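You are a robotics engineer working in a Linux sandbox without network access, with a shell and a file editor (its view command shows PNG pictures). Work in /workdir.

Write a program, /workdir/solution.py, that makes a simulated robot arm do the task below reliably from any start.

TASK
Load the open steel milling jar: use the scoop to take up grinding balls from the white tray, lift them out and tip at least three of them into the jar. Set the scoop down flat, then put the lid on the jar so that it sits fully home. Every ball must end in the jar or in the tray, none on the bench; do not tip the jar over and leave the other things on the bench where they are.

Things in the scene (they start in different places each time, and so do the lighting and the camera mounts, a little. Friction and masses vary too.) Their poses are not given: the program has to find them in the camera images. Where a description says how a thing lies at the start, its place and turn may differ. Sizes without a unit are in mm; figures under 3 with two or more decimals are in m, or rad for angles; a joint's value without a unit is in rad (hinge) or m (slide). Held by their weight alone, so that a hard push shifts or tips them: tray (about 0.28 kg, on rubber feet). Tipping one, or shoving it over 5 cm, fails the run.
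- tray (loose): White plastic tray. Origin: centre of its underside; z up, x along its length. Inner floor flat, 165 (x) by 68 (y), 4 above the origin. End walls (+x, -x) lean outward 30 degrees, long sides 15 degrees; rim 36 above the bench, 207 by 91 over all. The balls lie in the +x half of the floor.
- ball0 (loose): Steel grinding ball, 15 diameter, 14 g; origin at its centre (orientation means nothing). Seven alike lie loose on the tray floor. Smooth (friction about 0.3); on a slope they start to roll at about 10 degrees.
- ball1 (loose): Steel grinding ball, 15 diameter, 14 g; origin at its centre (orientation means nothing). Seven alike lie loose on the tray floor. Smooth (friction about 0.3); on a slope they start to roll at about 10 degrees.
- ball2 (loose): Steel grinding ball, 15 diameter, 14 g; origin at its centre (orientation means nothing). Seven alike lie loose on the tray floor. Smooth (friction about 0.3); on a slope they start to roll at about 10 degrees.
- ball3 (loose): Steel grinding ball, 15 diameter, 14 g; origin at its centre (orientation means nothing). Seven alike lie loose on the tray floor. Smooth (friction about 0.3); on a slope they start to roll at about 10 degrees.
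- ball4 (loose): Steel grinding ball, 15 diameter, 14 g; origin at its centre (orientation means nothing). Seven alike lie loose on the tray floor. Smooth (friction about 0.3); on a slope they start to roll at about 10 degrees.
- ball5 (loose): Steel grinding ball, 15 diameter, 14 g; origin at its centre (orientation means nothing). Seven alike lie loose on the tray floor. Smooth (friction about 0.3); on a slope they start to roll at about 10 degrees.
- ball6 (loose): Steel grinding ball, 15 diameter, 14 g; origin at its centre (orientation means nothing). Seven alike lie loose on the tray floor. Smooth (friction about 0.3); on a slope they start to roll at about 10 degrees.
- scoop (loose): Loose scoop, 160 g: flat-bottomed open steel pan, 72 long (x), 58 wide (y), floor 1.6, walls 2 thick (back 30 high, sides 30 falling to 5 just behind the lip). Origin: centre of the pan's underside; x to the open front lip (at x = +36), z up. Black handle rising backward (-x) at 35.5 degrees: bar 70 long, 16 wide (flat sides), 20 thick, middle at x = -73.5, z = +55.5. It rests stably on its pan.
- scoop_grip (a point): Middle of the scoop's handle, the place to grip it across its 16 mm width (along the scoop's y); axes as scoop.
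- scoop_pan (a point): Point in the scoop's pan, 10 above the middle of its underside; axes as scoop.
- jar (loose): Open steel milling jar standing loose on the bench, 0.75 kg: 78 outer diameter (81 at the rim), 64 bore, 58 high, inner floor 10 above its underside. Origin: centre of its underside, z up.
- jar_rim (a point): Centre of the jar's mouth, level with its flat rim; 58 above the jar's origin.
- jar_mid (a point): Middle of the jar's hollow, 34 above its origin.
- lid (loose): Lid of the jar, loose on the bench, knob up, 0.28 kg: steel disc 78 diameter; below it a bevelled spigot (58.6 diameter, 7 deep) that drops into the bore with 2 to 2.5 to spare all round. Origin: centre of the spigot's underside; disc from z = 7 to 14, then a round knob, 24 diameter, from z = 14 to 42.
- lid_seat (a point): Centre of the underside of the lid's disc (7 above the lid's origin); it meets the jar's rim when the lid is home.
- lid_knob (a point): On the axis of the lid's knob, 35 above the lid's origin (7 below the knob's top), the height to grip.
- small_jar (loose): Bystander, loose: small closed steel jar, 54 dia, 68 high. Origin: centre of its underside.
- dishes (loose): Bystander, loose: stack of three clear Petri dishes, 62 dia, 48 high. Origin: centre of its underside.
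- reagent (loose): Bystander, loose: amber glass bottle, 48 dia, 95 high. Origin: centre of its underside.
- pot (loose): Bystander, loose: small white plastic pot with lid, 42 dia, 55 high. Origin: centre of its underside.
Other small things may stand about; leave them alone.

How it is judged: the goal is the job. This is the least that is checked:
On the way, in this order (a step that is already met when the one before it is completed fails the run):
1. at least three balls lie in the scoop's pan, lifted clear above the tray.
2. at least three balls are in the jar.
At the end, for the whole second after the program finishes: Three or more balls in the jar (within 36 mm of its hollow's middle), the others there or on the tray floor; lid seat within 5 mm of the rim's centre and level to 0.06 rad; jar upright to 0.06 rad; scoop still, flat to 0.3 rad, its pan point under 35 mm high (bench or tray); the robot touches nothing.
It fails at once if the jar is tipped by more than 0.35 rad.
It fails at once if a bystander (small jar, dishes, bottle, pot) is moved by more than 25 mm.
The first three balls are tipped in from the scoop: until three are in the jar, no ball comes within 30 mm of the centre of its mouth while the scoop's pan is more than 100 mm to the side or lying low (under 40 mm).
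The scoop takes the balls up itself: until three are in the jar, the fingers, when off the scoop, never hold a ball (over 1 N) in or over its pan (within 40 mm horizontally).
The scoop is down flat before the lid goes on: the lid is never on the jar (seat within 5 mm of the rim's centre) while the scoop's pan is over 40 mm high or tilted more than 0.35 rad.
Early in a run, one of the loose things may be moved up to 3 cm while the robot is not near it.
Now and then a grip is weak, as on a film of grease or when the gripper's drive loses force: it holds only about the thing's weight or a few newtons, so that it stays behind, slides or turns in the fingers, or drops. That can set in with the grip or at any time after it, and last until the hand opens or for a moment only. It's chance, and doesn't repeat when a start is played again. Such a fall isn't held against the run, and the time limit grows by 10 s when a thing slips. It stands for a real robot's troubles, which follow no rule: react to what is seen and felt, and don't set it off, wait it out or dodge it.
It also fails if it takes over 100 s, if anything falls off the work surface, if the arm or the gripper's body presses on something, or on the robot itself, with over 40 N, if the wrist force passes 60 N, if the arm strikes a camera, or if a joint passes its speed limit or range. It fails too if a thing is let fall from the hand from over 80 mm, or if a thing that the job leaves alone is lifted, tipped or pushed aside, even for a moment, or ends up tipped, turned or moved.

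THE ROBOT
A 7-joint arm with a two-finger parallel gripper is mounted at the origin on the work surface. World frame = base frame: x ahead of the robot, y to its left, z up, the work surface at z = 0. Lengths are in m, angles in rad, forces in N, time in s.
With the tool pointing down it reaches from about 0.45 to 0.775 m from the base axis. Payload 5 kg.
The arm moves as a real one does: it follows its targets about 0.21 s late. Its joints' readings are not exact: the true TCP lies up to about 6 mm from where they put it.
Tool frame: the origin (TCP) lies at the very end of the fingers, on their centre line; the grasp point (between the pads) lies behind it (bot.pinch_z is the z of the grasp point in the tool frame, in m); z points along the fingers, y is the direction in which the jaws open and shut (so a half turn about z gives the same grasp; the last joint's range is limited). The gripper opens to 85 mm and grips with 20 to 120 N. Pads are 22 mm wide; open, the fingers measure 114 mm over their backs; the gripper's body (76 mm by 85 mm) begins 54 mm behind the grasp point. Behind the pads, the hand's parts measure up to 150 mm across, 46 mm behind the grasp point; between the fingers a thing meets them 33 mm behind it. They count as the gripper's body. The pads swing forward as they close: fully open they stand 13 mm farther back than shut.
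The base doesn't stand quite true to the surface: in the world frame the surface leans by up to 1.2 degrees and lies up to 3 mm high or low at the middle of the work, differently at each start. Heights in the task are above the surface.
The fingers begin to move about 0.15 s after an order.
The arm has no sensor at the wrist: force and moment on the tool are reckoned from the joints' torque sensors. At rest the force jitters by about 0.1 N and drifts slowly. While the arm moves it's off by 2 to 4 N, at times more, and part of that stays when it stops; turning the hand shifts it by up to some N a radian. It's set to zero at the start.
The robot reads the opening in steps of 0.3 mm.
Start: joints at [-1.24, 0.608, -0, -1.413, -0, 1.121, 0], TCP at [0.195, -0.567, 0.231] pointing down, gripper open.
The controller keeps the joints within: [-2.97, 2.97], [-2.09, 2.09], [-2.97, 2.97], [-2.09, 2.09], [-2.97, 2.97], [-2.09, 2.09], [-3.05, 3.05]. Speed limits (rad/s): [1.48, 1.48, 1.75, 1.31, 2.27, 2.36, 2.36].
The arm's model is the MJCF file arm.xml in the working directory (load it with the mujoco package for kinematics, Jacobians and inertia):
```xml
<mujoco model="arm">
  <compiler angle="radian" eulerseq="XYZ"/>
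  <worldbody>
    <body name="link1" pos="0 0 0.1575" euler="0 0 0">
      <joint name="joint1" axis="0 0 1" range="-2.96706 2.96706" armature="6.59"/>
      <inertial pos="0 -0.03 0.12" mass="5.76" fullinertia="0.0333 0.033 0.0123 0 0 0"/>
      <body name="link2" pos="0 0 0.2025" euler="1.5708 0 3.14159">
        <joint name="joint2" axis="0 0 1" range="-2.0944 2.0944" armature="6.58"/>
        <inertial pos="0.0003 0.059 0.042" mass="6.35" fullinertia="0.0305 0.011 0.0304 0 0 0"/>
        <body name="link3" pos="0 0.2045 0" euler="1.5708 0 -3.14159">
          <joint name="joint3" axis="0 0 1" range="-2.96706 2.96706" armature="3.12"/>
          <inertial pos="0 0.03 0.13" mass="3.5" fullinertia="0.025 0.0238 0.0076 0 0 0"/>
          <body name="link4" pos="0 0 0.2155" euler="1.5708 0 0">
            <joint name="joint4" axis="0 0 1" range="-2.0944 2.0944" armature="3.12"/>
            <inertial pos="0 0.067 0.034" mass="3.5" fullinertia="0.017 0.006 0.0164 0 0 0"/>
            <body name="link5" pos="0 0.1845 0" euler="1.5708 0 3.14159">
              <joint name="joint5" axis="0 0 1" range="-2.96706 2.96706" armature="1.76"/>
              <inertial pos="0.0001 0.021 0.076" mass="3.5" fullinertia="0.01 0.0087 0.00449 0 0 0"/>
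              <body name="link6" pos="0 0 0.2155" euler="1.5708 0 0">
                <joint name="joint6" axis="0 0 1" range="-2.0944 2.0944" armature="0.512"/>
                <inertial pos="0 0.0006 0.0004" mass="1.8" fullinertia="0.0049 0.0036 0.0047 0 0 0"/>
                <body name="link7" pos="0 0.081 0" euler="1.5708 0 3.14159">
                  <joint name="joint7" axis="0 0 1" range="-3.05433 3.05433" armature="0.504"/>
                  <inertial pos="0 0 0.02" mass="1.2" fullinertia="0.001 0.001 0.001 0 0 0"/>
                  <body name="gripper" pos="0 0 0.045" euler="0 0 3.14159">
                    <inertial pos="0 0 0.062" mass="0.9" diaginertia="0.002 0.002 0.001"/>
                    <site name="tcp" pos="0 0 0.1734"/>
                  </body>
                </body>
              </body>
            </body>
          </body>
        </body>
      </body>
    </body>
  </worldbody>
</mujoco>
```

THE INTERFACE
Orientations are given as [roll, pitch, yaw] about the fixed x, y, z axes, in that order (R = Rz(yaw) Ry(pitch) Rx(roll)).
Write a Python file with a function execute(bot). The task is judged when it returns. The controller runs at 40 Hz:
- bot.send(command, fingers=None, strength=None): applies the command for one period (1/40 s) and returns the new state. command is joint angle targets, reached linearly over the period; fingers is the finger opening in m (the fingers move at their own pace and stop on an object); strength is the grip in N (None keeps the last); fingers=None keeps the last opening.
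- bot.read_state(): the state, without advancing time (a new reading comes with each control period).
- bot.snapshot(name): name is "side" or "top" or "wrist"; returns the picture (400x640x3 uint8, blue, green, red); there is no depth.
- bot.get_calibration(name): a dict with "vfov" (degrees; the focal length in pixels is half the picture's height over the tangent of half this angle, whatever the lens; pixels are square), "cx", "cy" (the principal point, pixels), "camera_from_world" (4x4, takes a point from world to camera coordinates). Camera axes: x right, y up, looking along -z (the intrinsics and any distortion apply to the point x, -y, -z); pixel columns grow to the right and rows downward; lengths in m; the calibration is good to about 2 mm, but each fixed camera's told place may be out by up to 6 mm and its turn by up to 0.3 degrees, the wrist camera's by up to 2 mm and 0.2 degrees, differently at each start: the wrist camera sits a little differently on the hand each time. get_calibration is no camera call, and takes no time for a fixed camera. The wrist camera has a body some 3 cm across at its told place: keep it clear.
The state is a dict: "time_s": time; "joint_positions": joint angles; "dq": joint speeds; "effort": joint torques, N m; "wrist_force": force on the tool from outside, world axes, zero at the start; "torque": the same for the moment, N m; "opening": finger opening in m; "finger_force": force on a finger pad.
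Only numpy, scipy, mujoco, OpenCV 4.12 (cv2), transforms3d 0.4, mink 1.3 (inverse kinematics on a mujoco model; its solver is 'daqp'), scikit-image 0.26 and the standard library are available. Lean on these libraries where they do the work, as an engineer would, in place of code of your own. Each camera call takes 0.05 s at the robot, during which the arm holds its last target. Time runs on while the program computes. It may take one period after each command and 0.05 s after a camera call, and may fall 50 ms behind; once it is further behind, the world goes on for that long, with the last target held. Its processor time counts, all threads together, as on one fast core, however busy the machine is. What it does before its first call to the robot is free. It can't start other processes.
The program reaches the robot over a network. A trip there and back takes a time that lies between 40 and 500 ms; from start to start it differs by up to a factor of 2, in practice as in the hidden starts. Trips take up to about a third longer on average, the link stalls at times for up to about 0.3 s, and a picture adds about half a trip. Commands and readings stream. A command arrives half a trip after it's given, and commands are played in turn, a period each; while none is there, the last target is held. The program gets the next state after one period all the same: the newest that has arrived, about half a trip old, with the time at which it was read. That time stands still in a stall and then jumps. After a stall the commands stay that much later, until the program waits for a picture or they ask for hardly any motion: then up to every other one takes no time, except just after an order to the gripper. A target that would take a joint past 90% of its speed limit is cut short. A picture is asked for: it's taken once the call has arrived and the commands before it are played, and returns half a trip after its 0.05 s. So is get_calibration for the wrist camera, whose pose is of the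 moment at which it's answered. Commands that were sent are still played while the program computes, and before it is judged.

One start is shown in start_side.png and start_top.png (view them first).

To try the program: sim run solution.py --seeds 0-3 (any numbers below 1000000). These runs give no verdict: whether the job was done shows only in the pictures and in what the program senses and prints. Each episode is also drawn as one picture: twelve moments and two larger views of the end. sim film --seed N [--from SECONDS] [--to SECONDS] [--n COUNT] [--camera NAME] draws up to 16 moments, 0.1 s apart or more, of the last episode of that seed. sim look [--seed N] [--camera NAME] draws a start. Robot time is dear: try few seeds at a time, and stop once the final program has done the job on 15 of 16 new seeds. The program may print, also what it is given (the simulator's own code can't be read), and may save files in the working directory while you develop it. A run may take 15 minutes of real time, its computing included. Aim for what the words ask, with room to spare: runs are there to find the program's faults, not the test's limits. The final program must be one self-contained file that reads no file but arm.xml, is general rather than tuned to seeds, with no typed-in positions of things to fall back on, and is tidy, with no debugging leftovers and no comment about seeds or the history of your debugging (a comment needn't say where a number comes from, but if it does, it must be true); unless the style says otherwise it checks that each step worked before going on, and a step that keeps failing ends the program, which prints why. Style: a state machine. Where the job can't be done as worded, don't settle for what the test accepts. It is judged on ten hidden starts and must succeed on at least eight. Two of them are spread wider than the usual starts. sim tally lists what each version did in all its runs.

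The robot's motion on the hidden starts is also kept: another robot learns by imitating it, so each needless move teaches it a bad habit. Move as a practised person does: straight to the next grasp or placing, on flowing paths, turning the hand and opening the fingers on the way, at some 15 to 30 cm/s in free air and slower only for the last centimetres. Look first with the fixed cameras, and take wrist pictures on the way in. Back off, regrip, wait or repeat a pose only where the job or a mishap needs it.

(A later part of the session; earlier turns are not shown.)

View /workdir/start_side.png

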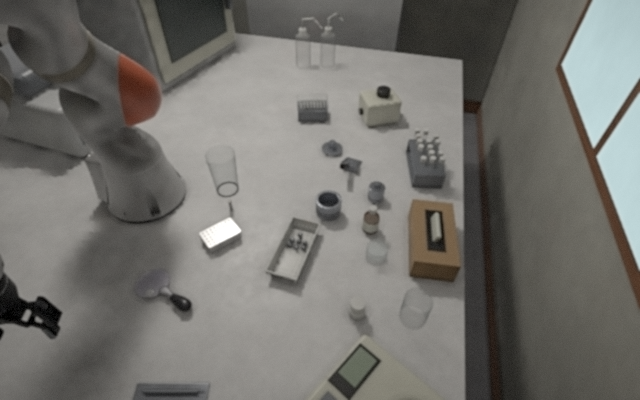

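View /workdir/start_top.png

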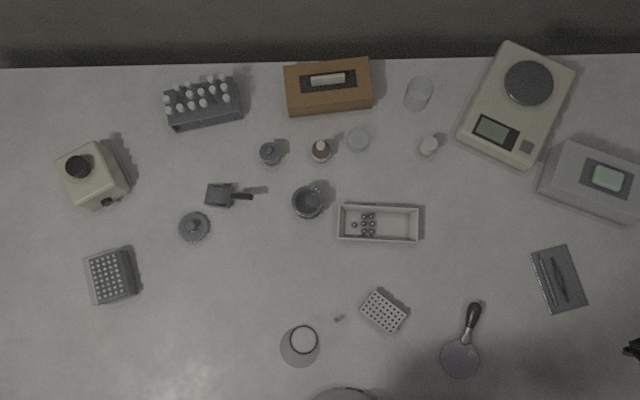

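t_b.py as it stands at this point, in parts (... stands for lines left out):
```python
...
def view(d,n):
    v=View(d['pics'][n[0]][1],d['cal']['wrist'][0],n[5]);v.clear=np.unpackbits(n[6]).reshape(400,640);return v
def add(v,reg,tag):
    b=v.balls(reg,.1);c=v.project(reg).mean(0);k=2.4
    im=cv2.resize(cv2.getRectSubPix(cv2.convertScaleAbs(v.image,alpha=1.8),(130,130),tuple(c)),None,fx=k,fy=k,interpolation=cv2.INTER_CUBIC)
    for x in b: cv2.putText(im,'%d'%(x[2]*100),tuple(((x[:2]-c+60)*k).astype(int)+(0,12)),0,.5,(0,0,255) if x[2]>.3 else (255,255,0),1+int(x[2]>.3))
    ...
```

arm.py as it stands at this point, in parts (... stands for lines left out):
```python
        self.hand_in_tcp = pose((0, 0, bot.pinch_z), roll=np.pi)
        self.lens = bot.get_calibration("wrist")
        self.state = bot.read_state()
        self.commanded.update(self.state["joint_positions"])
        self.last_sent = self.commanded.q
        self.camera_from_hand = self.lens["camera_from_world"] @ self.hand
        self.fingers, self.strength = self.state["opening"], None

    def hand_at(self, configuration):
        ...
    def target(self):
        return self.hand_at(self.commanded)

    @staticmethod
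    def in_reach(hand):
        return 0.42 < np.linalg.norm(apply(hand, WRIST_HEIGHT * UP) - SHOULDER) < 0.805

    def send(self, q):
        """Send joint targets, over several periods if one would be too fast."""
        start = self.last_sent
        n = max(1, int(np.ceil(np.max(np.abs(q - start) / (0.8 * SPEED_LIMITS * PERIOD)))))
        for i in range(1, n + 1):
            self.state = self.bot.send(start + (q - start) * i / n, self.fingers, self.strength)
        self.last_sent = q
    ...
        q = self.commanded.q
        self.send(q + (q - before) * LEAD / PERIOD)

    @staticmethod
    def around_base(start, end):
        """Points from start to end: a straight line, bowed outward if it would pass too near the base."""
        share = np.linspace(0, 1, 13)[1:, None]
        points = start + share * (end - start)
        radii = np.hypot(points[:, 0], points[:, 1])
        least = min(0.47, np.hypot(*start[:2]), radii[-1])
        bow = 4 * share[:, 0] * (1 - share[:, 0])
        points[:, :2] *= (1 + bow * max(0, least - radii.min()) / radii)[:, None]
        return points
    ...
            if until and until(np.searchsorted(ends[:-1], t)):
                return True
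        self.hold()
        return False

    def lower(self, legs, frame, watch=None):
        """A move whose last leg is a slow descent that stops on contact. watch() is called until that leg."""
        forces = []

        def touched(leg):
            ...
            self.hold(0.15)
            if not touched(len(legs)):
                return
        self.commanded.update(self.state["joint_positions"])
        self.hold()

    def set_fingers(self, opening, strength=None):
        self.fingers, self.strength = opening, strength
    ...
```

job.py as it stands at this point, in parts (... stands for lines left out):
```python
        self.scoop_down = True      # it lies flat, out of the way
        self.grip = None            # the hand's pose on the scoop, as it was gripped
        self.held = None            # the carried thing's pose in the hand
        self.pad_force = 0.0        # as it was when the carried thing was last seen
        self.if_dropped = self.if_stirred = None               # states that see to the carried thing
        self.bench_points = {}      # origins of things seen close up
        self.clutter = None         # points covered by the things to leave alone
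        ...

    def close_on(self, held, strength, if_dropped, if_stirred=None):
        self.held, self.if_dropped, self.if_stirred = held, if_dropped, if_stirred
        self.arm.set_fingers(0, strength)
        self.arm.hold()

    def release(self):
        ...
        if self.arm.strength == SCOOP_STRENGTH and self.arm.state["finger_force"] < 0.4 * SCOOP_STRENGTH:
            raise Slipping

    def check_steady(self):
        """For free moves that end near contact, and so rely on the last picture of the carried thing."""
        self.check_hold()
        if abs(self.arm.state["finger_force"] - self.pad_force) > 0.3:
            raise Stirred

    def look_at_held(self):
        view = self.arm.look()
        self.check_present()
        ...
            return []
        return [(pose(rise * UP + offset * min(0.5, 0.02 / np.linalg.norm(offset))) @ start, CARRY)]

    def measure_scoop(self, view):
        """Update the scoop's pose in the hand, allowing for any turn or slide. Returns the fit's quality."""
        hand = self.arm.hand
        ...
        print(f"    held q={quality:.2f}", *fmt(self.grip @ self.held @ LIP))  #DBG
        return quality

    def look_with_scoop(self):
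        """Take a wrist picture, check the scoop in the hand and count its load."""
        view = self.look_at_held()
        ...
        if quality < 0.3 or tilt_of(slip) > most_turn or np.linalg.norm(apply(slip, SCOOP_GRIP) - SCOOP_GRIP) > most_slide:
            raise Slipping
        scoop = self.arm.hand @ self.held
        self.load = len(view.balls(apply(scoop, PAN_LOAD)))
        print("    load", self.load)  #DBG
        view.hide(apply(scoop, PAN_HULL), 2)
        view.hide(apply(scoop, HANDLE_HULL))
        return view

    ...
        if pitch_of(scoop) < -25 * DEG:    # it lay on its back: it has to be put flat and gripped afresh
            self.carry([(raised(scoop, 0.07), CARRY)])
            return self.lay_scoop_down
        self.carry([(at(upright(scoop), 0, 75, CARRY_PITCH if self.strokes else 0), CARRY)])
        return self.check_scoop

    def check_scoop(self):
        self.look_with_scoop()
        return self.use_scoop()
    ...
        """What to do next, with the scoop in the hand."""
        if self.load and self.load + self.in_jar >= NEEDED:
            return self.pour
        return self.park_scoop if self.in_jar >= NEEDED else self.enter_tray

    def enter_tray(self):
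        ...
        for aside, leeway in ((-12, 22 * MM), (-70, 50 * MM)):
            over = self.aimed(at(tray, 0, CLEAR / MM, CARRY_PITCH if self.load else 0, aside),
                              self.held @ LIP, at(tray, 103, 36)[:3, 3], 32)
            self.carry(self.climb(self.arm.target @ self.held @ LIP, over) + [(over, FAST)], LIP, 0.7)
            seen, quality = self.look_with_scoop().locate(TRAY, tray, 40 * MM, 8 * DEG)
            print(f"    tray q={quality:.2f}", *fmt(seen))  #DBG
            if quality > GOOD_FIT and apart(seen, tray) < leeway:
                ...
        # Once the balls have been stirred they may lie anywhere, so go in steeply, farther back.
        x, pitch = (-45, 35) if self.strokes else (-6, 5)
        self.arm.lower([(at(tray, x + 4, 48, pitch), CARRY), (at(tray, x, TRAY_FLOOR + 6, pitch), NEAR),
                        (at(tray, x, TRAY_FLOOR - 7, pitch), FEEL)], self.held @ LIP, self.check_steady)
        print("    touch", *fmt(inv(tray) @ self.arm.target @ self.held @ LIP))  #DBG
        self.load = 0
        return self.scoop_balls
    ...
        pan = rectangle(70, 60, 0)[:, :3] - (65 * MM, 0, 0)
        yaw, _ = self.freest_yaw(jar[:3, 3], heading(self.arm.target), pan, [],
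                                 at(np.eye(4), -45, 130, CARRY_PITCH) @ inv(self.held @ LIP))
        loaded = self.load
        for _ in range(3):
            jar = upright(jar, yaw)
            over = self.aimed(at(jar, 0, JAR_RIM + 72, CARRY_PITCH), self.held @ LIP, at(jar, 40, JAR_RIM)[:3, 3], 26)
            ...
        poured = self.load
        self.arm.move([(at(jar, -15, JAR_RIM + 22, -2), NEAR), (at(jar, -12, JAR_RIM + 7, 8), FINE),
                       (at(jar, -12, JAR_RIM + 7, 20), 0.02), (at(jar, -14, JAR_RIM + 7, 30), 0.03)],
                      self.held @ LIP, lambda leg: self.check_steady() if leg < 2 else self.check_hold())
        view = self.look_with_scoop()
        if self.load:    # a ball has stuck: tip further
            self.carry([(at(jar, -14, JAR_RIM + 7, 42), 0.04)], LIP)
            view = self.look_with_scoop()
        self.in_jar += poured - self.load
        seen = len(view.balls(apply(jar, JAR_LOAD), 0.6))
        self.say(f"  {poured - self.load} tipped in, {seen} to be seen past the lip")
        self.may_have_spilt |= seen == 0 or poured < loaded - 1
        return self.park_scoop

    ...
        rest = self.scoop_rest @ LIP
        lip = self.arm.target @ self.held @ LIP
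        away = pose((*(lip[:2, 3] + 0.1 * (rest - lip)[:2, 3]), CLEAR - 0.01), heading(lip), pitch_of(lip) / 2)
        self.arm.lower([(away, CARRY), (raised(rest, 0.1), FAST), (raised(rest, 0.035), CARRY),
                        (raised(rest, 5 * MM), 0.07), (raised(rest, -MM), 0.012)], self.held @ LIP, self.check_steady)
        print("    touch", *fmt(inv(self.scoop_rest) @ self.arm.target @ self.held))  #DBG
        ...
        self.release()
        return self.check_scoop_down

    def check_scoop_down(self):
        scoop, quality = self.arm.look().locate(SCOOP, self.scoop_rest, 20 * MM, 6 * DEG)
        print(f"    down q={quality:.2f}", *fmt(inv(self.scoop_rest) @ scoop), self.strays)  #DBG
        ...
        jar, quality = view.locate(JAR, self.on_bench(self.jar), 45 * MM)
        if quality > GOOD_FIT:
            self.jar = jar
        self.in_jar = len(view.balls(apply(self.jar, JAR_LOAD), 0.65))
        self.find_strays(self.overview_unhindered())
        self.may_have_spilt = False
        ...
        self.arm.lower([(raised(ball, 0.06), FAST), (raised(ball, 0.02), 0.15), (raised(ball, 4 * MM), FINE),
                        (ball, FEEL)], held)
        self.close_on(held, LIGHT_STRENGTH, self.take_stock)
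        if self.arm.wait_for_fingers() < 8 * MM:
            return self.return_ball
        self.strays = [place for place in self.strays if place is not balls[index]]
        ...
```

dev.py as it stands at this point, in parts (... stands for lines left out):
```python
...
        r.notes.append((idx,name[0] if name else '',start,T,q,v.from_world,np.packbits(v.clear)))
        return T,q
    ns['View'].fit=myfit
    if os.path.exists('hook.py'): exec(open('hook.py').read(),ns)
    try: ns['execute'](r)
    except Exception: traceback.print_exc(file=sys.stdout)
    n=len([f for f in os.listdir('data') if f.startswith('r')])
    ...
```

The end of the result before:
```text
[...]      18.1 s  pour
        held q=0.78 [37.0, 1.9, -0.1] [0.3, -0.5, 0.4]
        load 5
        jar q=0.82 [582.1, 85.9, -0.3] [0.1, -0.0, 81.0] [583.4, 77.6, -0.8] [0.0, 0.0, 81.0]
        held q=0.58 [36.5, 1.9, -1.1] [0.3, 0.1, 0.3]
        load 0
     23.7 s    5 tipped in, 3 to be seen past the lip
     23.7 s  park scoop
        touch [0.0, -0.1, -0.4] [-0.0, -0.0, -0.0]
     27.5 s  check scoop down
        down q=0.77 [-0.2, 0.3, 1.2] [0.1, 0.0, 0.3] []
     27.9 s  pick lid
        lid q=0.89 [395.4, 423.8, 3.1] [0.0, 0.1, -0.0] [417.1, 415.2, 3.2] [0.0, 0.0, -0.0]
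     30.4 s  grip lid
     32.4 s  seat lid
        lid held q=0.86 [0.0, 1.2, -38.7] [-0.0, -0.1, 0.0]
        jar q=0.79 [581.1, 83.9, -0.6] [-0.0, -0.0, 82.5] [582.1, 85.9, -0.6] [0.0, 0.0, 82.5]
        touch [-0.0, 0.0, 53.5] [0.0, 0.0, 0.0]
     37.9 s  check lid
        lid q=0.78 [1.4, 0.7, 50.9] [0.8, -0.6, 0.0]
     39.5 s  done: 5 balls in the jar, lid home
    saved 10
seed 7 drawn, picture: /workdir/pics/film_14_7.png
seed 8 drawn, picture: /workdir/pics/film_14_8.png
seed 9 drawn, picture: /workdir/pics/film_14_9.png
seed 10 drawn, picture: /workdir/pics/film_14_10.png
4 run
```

```bash
cd /workdir; sed -i 's/b=v.balls(reg,.1);/b=[np.r_[x,l] for l in (.4,.5,.6,.65,.75) for x in v.balls(reg,l)];b=list({tuple(x[:2]):x for x in b}.values());/; s/x\[2\]>.3/x[2]>.55/g' t_b.py; python t_b.py 4 5 6 7 8 9 10 11; python plot.py 10 0 40
```

View /workdir/pics/film_14_10.png

View /workdir/m.png

View /workdir/p.png

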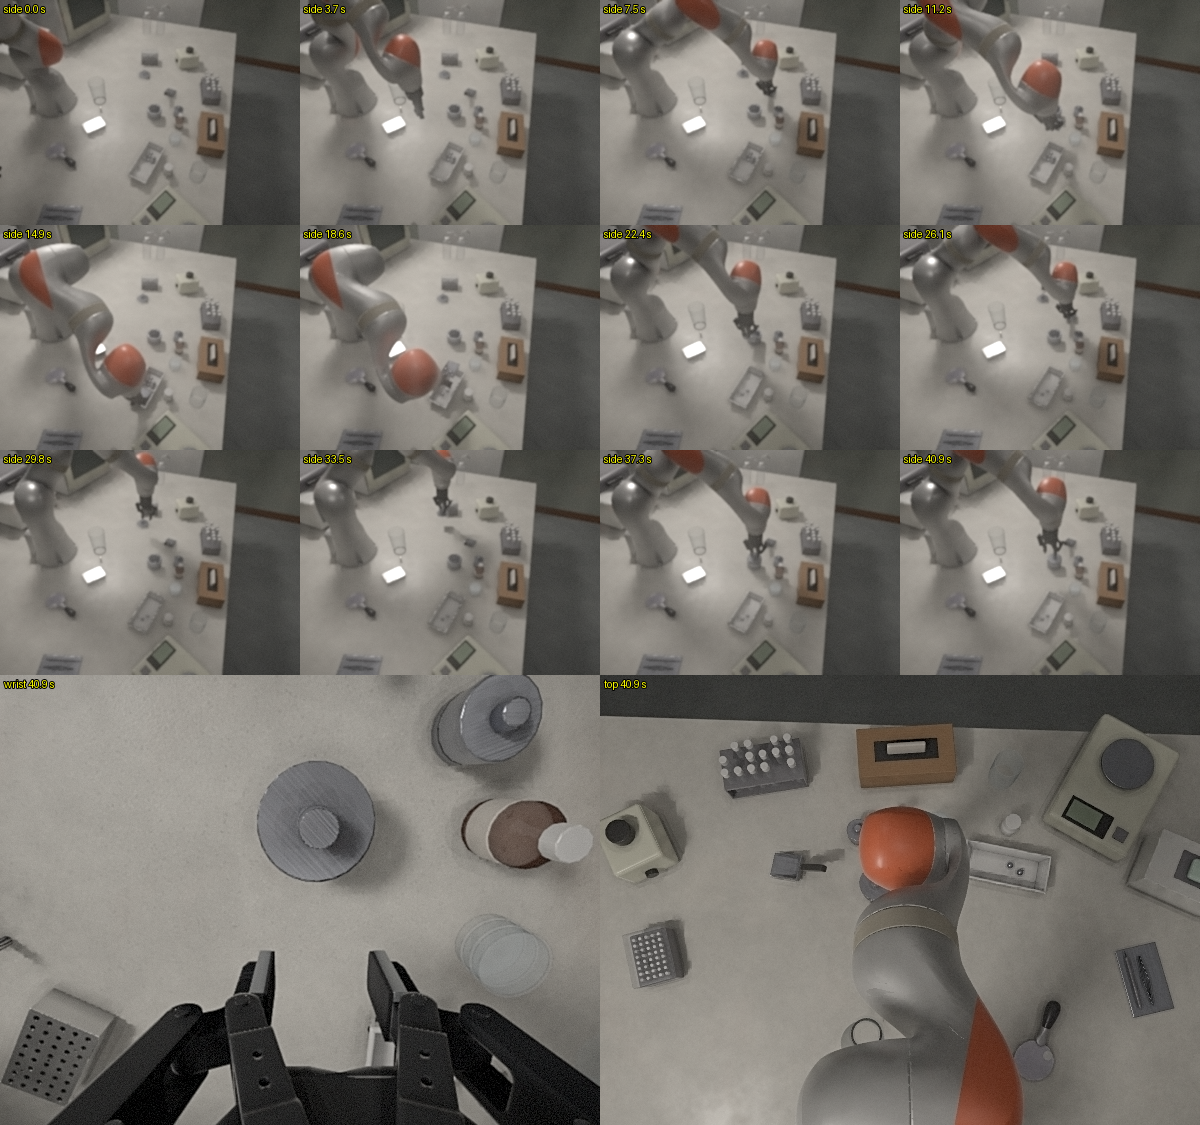

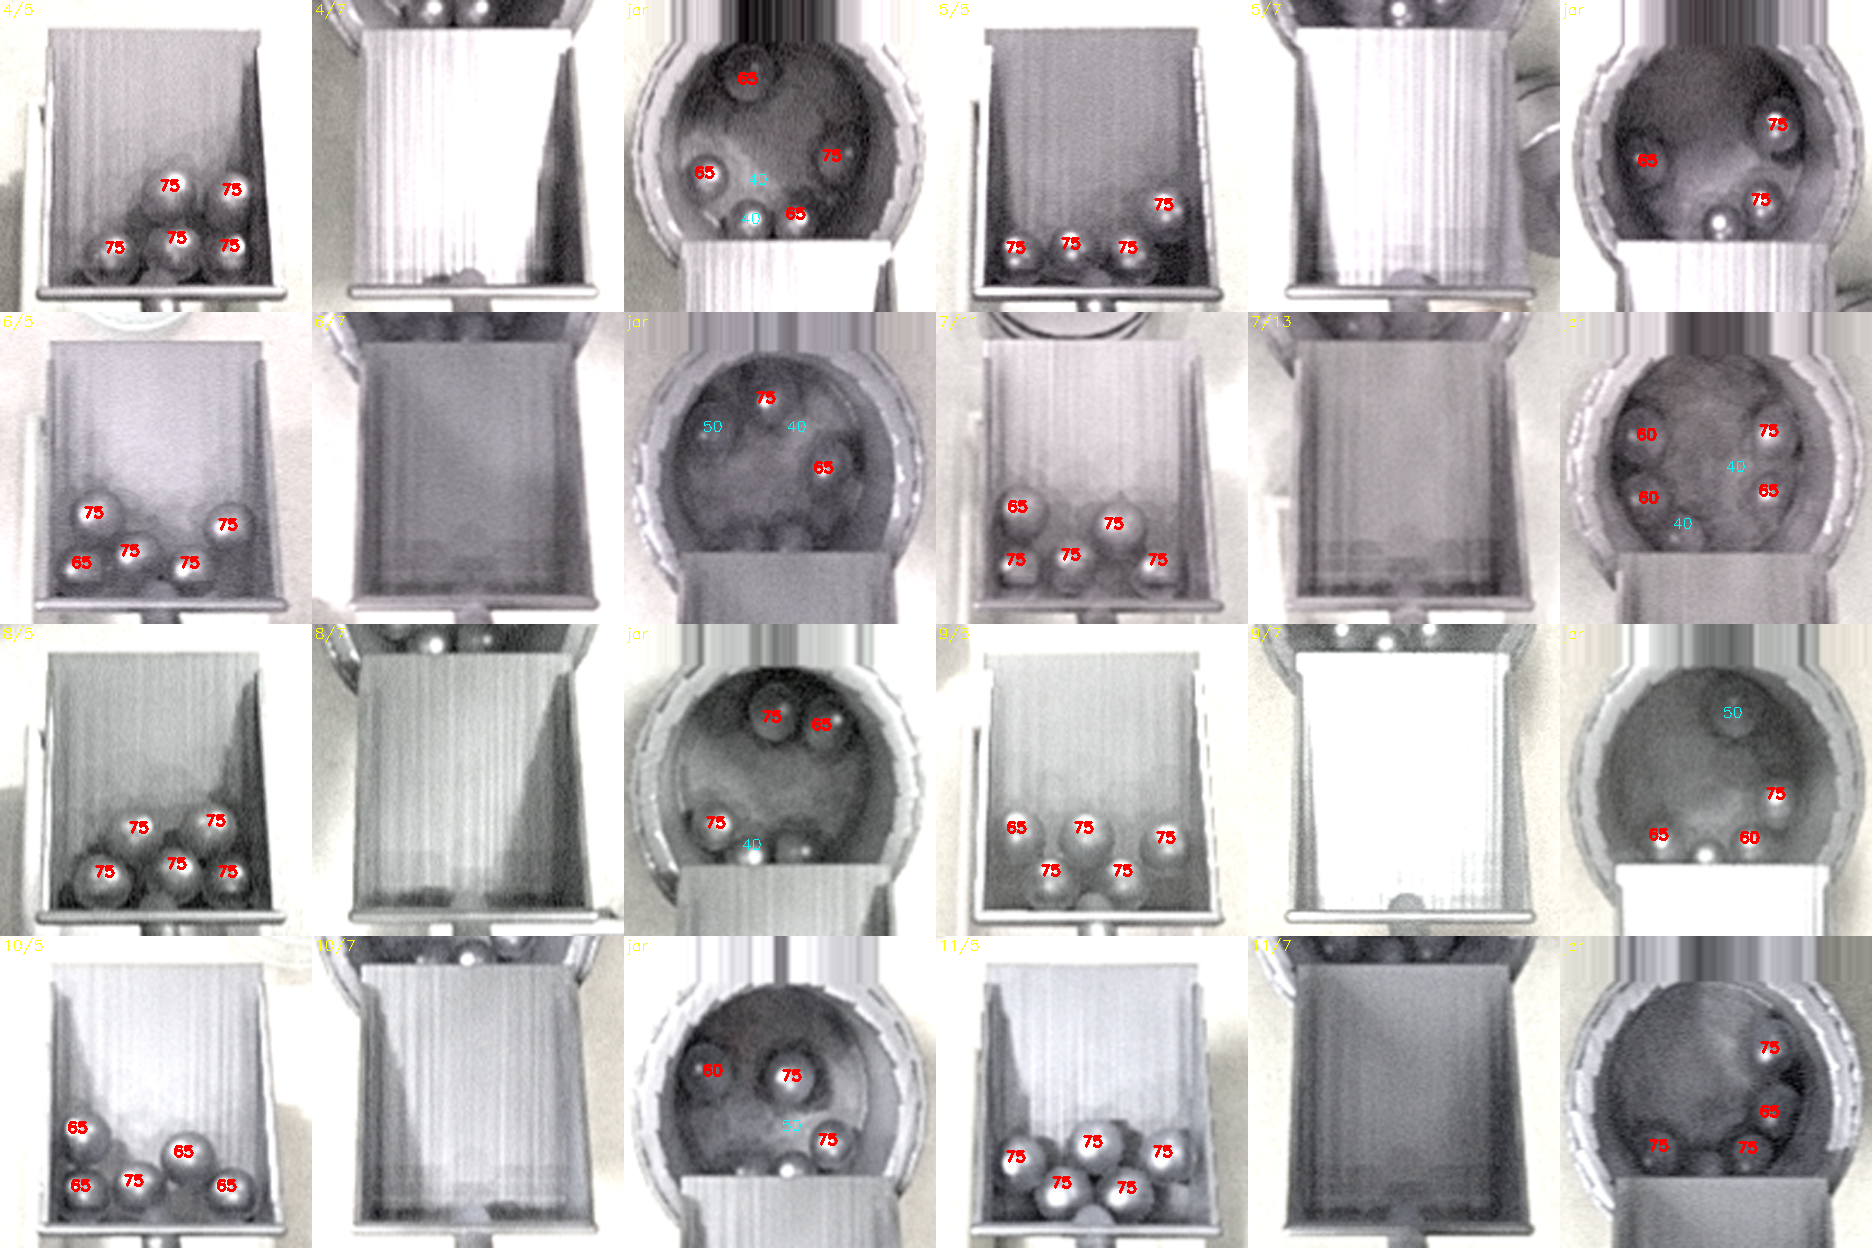

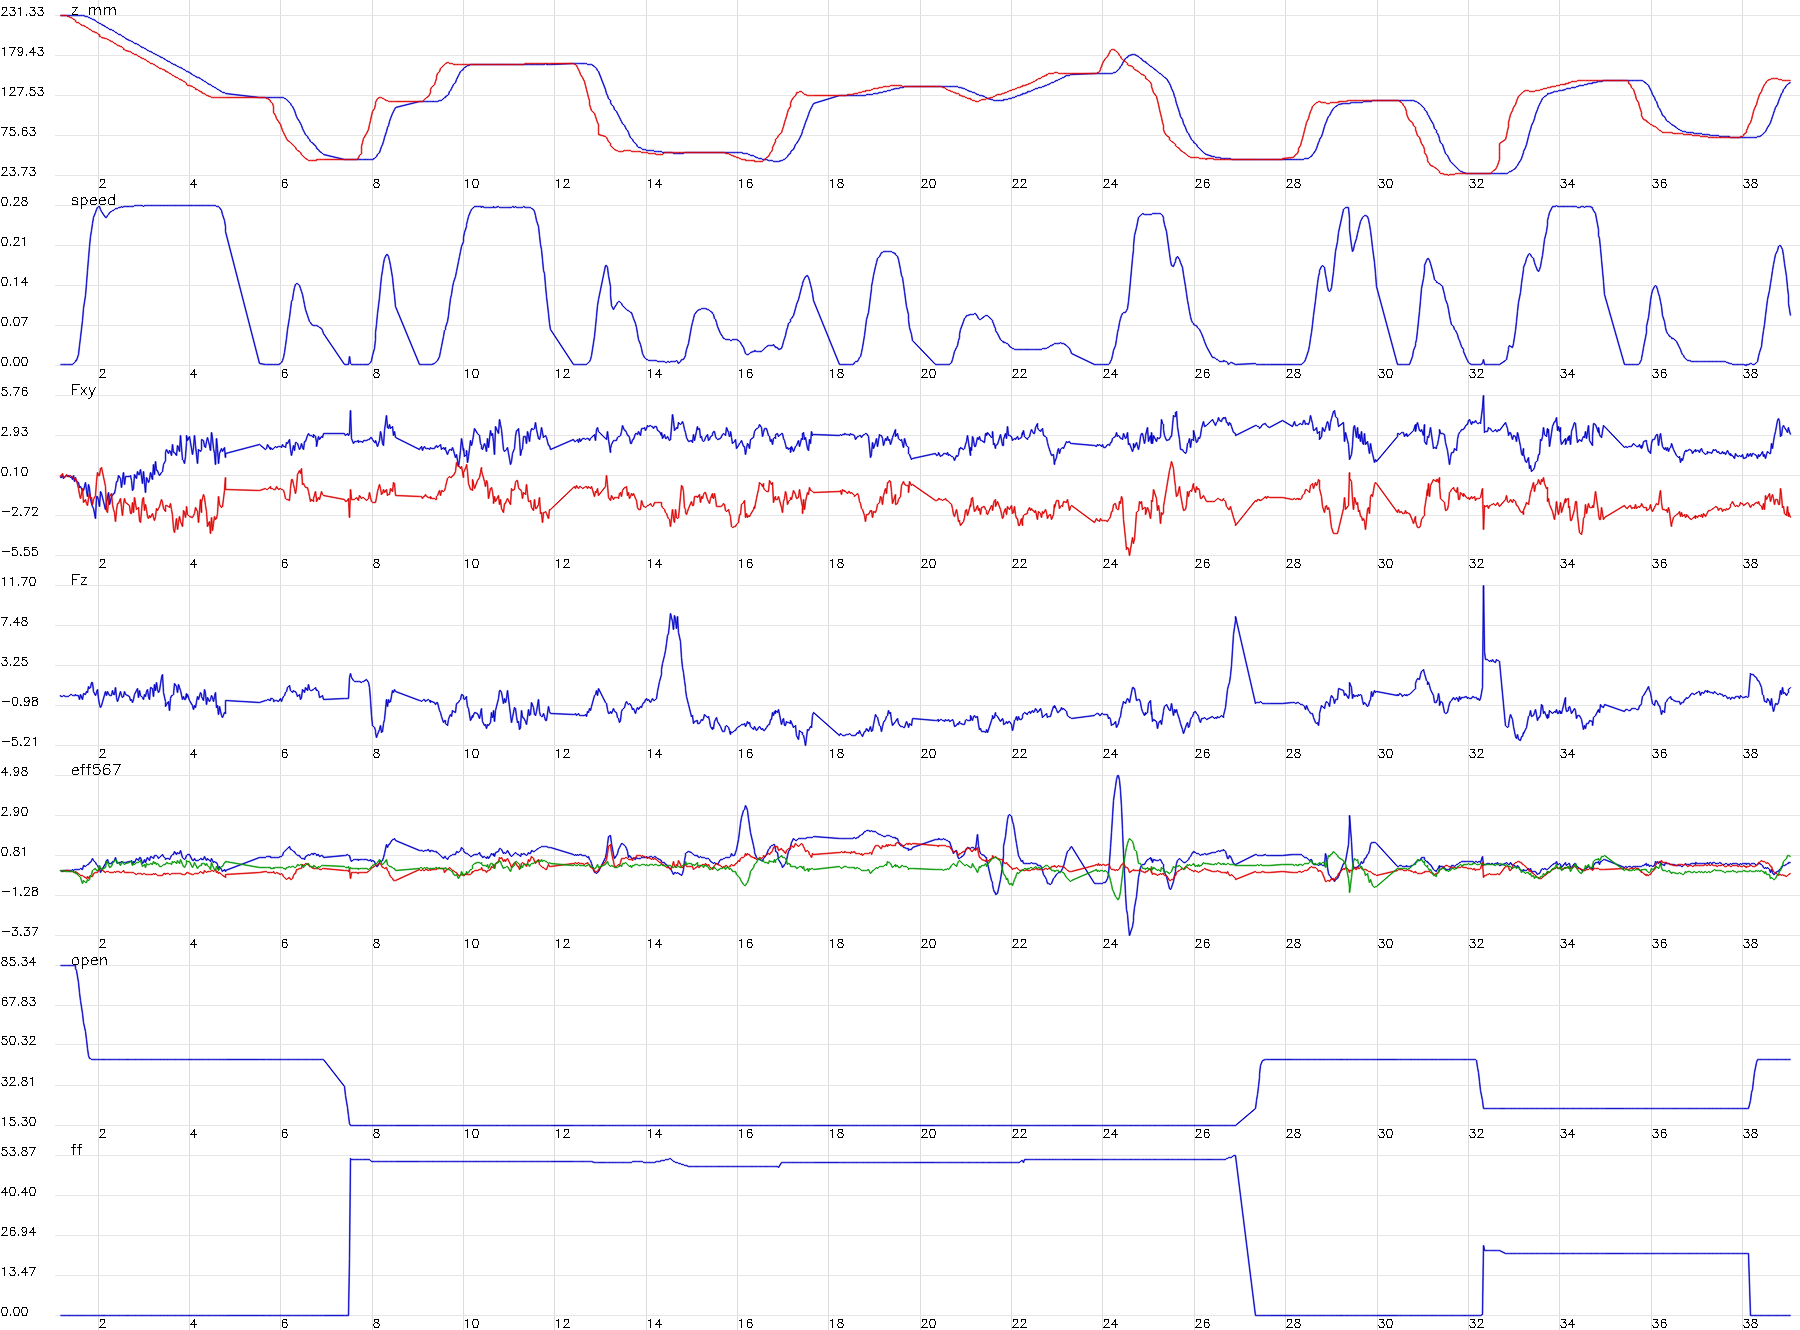

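```bash
cd /workdir; cat > ed.py <<'E'
def sub(s,a,b):
    assert s.count(a)>=1,a
    return s.replace(a,b)
def between(s,a,b,new):
    i=s.index(a);j=s.index(b,i);return s[:i]+new+s[j:]
E
python - <<'E'
from ed import *
s=open('arm.py').read()
s=sub(s,'''stops on contact. watch() is called until that leg."""''','''stops on contact; watch() is called until then.
        Returns whether it touched."""''')
s=sub(s,'''                return
        self.commanded.update(self.state["joint_positions"])
        self.hold()
''','''                return False
        self.commanded.update(self.state["joint_positions"])
        self.hold()
        return True
''')
open('arm.py','w').write(s)
s=open('job.py').read()
s=sub(s,"        self.pad_force = 0.0        # as it was when the carried thing was last seen\n","        self.pad_force = None       # as it was when the carried thing was lifted or last seen\n        self.grip_height = 0.0\n")
s=sub(s,"        self.arm.set_fingers(0, strength)\n","        self.pad_force, self.grip_height = None, self.arm.target[2, 3]\n        self.arm.set_fingers(0, strength)\n")
s=between(s,"    def check_steady","    def look_at_held",'''    def check_steady(self, leg=None):
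        """In free air the force on the pads stays as it is, unless the thing moves between them."""
        self.check_hold()
        force = self.arm.state["finger_force"]
        if self.pad_force is None:
            if self.arm.hand[2, 3] > self.grip_height + 8 * MM:
                self.pad_force = force
        elif abs(force - self.pad_force) > 0.25:
            raise Stirred

''')
s=between(s,"    def climb","    def measure_scoop",'''    @staticmethod
    def climb(start, end):
        """Legs that lift a thing from among its neighbours and bend toward the end, up to carrying height."""
        offset = (end - start)[:3, 3] * (1, 1, 0)
        ahead = pose(offset * min(0.5, 0.02 / np.linalg.norm(offset)))
        steps = ((0.07, start), (CLEAR, ahead @ start))
        return [(raised(T, z - start[2, 3]), CARRY) for z, T in steps if z > start[2, 3] + 15 * MM]

''')
s=sub(s,"def look_with_scoop(self):","def look_with_scoop(self, tipped=False):")
s=sub(s,"        self.load = len(view.balls(apply(scoop, PAN_LOAD)))\n","        load = len(view.balls(apply(scoop, PAN_LOAD)))\n        self.may_have_spilt |= load < self.load and not tipped\n        self.load = load\n")
s=between(s,"        self.carry([(at(upright(scoop), 0, 75","    def check_scoop(",'''        if not self.strokes:
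            return self.enter_tray
        self.carry([(at(upright(scoop), 0, 75, CARRY_PITCH), CARRY)])    # there may be balls in the pan
        return self.check_scoop

''')
s=sub(s,"if self.in_jar >= NEEDED else self.enter_tray","if self.in_jar >= NEEDED or self.may_have_spilt else self.enter_tray")
s=sub(s,"            self.carry(self.climb(self.arm.target @ self.held @ LIP, over) + [(over, FAST)], LIP, 0.7)\n",
"""            self.arm.move(self.climb(self.arm.target @ self.held @ LIP, over) + [(over, FAST)], self.held @ LIP,
                          self.check_hold if self.strokes else self.check_steady, 0.7)
""")
s=sub(s,"FEEL)], self.held @ LIP, self.check_steady)","FEEL)], self.held @ LIP,\n                       self.check_hold if self.load else self.check_steady)")
s=sub(s,"        loaded = self.load\n","")
s=sub(s,"if leg < 2 else","if leg == 0 else")
s=sub(s,"        view = self.look_with_scoop()\n","        view = self.look_with_scoop(tipped=True)\n")
s=sub(s,"seen == 0 or poured < loaded - 1","seen == 0")
s=sub(s,"JAR_LOAD), 0.6))","JAR_LOAD), 0.55))")
s=sub(s,"self.in_jar = len(view.balls(apply(self.jar, JAR_LOAD), 0.65))","seen = len(view.balls(apply(self.jar, JAR_LOAD), 0.6))\n        self.in_jar = max(seen, self.in_jar) if seen else 0")
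s=between(s,"        self.arm.lower([(away, CARRY)","    def check_scoop_down",'''        touched = self.arm.lower([(away, CARRY), (raised(rest, 0.1), FAST), (raised(rest, 0.035), CARRY),
                                  (raised(rest, 5 * MM), 0.07), (raised(rest, -3 * MM), 0.012)],
                                 self.held @ LIP, self.check_steady)
        self.scoop = self.arm.target @ self.held
        print("    touch", touched, *fmt(inv(self.scoop_rest) @ self.scoop))  #DBG
        self.arm.set_fingers(OPEN)
        self.arm.hold()
        self.find_strays(self.arm.overview())
        self.release()
        if not touched or abs(self.scoop[2, 3] - self.scoop_rest[2, 3]) > 3 * MM:
            return self.check_scoop_down
        self.scoop_down, self.load = True, 0    # it met the bench just where a flat scoop should
        return self.next_step()

''')
s=sub(s,"        if self.arm.wait_for_fingers() < 8 * MM:","        if self.arm.wait_for_fingers() < 8 * MM:")
open('job.py','w').write(s)
s=open('dev.py').read()
s=sub(s,"    if os.path.exists('hook.py'): exec(open('hook.py').read(),ns)\n",'''    if CONFIG:
        say=ns['Job'].say;send=r.send;st=dict(n=None,done=False)
        def mysay(j,t):
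            say(j,t)
            if t==CONFIG[0] and st['n'] is None: st['n']=len(r.log)+int(CONFIG[1]*40)
        def mysend(q,f=None,s=None):
            if st['n'] is not None and 0<=len(r.log)-st['n']<CONFIG[3]:
                if len(r.log)==st['n']: print('   ### forced drop')
                f=CONFIG[2]
            return send(q,f,s)
        ns['Job'].say=mysay;r.send=mysend
''')
s="CONFIG=None\n"+s
open('dev.py','w').write(s)
E
cat vis.py arm.py job.py > build.py
cat > mishap.sh <<'E'
# usage: mishap.sh name seed config
sed "1s/.*/CONFIG=$3/" dev.py > dev_$1.py; sim run dev_$1.py --seeds $2 > out_$1.txt 2>&1
E
bash mishap.sh a 7 "('enter tray',1.6,.022,12)"; bash mishap.sh b 9 "('pour',.7,.022,12)"; bash mishap.sh c 8 "('scoop balls',1.9,.022,12)"; tail -n +12 out_a.txt out_b.txt out_c.txt | grep -v 'load 0'; head -2 out_?.txt
```

```text
==> out_a.txt <==
        lid 0.80 [571.2, 395.2, 0.0] [0.0, 0.0, 0.0]
      0.4 s  pick scoop
        scoop q=0.70 [476.4, 320.2, 5.6] [-0.1, -0.2, 81.0]
      5.4 s  grip scoop
        tray top q=0.87 [509.9, -244.5, -0.1] [0.0, 0.0, 82.1]
      7.3 s  enter tray
       ### forced drop
      9.3 s    the scoop is slipping
      9.3 s  lay scoop down
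      9.7 s    it has slipped out of the fingers
      9.7 s  find scoop
        match q=0.89 [491.7, 84.3, 1.4] [0.0, -1.1, 64.9]
        match q=0.61 [498.5, 92.9, 17.8] [-6.1, -39.7, 64.6]
        match q=0.65 [495.2, 89.6, 6.4] [0.8, -11.2, 63.1]
        match q=0.63 [487.4, 77.5, -0.0] [3.1, 11.8, 64.5]
     10.9 s  pick scoop
        scoop q=0.90 [492.9, 84.0, 1.8] [-0.0, -1.3, 65.1]
     12.8 s  grip scoop
     14.7 s  enter tray
        held q=0.50 [36.3, -0.9, -0.4] [-0.0, 0.1, -0.5]
        tray q=0.77 [512.7, -236.7, -4.2] [-0.0, -0.1, 82.8]
seed 7 drawn, picture: /workdir/pics/film_15_7.png
1 run

==> out_b.txt <==
        lid 0.98 [428.3, 350.6, 0.0] [0.0, 0.0, -0.0]
      0.3 s  pick scoop
        scoop q=0.88 [598.9, 336.4, -3.1] [0.0, 0.0, 94.8]
      5.3 s  grip scoop
        tray top q=0.82 [439.3, -256.3, -0.1] [0.0, -0.1, 97.9]
      7.3 s  enter tray
        held q=0.92 [35.8, -0.6, 0.2] [0.1, -0.1, 0.1]
        tray q=0.90 [436.5, -252.6, 2.4] [0.1, 0.0, 98.5]
        touch [-6.0, 0.0, 5.1] [0.0, 5.0, -0.0]
     13.3 s  scoop balls
        held q=0.96 [35.4, -0.8, -1.1] [0.1, 0.6, 0.1]
        load 5
     16.8 s    5 balls in the pan
     16.8 s  pour
       ### forced drop
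     18.0 s    the scoop is slipping
     18.0 s  lay scoop down
     18.4 s    it has slipped out of the fingers
     18.4 s  find scoop
        match q=0.98 [507.9, -119.2, -2.0] [0.4, 0.8, 108.3]
        match q=0.38 [430.8, -191.2, 13.8] [2.2, -46.6, -168.6]
        match q=0.76 [508.3, -117.4, 1.5] [-2.8, -15.4, 108.9]
        match q=0.80 [508.8, -123.3, -3.1] [2.4, 10.1, 107.6]
     19.8 s  take stock
     25.0 s    0 balls in the jar, 4 places to clear on the bench
     25.0 s  return ball
        balls [[0.537, 0.373, 0.004]]
     33.3 s  return ball
        balls []
     35.0 s  return ball
        balls []
     36.2 s  return ball
        balls []
     37.6 s  pick scoop
        scoop q=0.95 [508.1, -118.3, 2.4] [0.4, 0.7, 108.3]
     38.8 s  grip scoop
     41.5 s  check scoop
        held q=0.96 [35.4, -0.4, -1.4] [0.0, 0.7, 0.2]
        load 2
     41.8 s  enter tray
        held q=0.87 [35.4, -0.4, -1.4] [0.0, 0.7, 0.2]
        load 2
        tray q=0.74 [436.3, -251.9, 0.9] [0.0, 0.1, 98.4]
        touch [-45.0, -0.0, 5.4] [-0.0, 35.0, -0.0]
     46.8 s  scoop balls
        held q=0.94 [34.9, -0.8, -2.4] [-0.0, 1.2, 0.1]
        load 3
     51.0 s    3 balls in the pan
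     51.0 s  pour
        held q=0.79 [35.0, -0.8, -2.1] [-0.0, 1.0, 0.1]
        load 3
        jar q=0.90 [600.5, 125.8, -0.2] [0.0, -0.0, 98.2] [599.6, 124.8, -1.6] [0.0, 0.0, 98.2]
        held q=0.62 [34.9, -0.7, -1.2] [-0.0, 0.8, 0.1]
     56.9 s    3 tipped in, 2 to be seen past the lip
     56.9 s  park scoop
        touch True [-0.0, 0.0, 2.1] [0.0, 0.0, -0.0]
     60.4 s  pick lid
        lid q=0.86 [418.1, 352.7, -2.6] [0.0, -0.0, -0.0] [428.3, 350.6, -2.8] [0.0, 0.0, -0.0]
     62.4 s  grip lid
     64.3 s  seat lid
        lid held q=0.94 [-0.2, -0.6, -38.9] [-0.0, 0.1, -0.0]
        jar q=0.92 [599.8, 125.5, -1.0] [-0.0, -0.0, 94.7] [600.5, 125.8, -1.0] [0.0, 0.0, 94.7]
        touch [-0.0, 0.0, 53.5] [0.0, 0.0, -0.0]
     69.3 s  check lid
        lid q=0.81 [1.2, 0.4, 50.8] [0.5, -0.5, 0.0]
     70.7 s  done: 3 balls in the jar, lid home
    saved 12
seed 9 drawn, picture: /workdir/pics/film_16_9.png
1 run

==> out_c.txt <==
        lid 0.79 [509.0, 299.2, 0.0] [0.0, 0.0, 0.0]
      0.6 s  pick scoop
        scoop q=0.70 [616.5, 297.5, -1.1] [-0.0, -0.1, 82.6]
      5.7 s  grip scoop
        tray top q=0.67 [454.4, -248.2, 0.0] [-0.0, -0.0, 98.0]
      7.9 s  enter tray
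        held q=0.67 [35.8, -0.4, 0.0] [-0.0, -0.0, -0.3]
        tray q=0.92 [457.0, -239.5, -0.5] [0.0, -0.0, 98.7]
        touch [-6.0, -0.0, 5.3] [-0.0, 5.0, -0.0]
     13.9 s  scoop balls
       ### forced drop
     16.3 s    the scoop is slipping
     16.3 s  lay scoop down
        held q=0.67 [30.1, -0.1, -24.6] [0.0, 10.6, 0.0]
     17.1 s  find scoop
        match q=0.98 [448.9, -193.7, 6.9] [-0.1, -0.9, 99.1]
        match q=0.52 [448.5, -186.6, 28.3] [5.8, -41.5, 95.8]
        match q=0.84 [448.6, -192.9, 3.1] [1.9, -8.4, 98.4]
        match q=0.69 [450.5, -201.3, -0.7] [-2.5, 11.6, 100.5]
     19.3 s  grip scoop
     21.9 s    the scoop is slipping
     21.9 s  lay scoop down
        held q=0.95 [34.6, 0.2, -3.6] [-0.0, 1.5, -0.3]
     22.6 s  find scoop
        match q=0.97 [448.5, -195.3, 5.4] [-0.2, -0.0, 99.3]
        match q=0.57 [447.7, -186.4, 27.9] [3.2, -41.0, 97.5]
        match q=0.84 [447.7, -192.9, 4.8] [2.2, -9.5, 98.5]
        match q=0.69 [449.9, -202.5, -1.3] [-2.5, 12.6, 100.8]
     24.3 s  grip scoop
     27.4 s  check scoop
        held q=0.89 [35.9, 0.1, -0.3] [-0.0, 0.1, -0.1]
        load 7
     27.9 s  pour
        held q=0.75 [35.9, 0.0, -0.3] [0.0, 0.1, -0.3]
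        load 7
        jar q=0.74 [447.8, 104.4, 0.7] [0.1, 0.0, 99.3] [448.9, 96.2, -0.8] [0.0, 0.0, 99.3]
        held q=0.68 [35.0, 0.4, -1.7] [0.0, 0.9, 0.0]
     33.7 s    7 tipped in, 5 to be seen past the lip
     33.7 s  park scoop
        touch True [-0.0, 0.0, 0.6] [0.0, 0.0, 0.0]
     37.3 s  pick lid
        lid q=0.89 [501.9, 307.2, -0.5] [-0.1, -0.0, -0.0] [509.0, 299.2, -0.2] [0.0, 0.0, 0.0]
     39.2 s  grip lid
     41.2 s  seat lid
        lid held q=0.77 [-0.0, 0.6, -40.5] [-0.0, -0.0, -0.0]
        jar q=0.89 [446.1, 104.0, 0.0] [-0.0, -0.0, 82.5] [447.8, 104.4, 0.0] [0.0, 0.0, 82.5]
        touch [-0.0, 0.0, 53.5] [0.0, 0.0, -0.0]
     46.1 s  check lid
        lid q=0.88 [0.7, -0.6, 51.2] [-0.4, 0.2, 0.0]
     47.8 s  done: 7 balls in the jar, lid home
    saved 13
seed 8 drawn, picture: /workdir/pics/film_17_8.png
1 run
==> out_a.txt <==
seed 7: stopped at 19.01 s: the force at the wrist passed 60 N (19.01 s, 1.6 s of it while the program computed)
  peaks (forces smoothed over 0.04 s; joint_speed as a share of its limit): {'wrist_N': 60.12, 'joint_speed': 0.55}

==> out_b.txt <==
seed 9: ran (72.21 s, 2.34 s of it while the program computed)
  peaks (forces smoothed over 0.04 s; joint_speed as a share of its limit): {'wrist_N': 27.18, 'joint_speed': 0.59}

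==> out_c.txt <==
seed 8: ran (49.25 s, 2.42 s of it while the program computed)
  peaks (forces smoothed over 0.04 s; joint_speed as a share of its limit): {'wrist_N': 29.15, 'joint_speed': 0.56}
```

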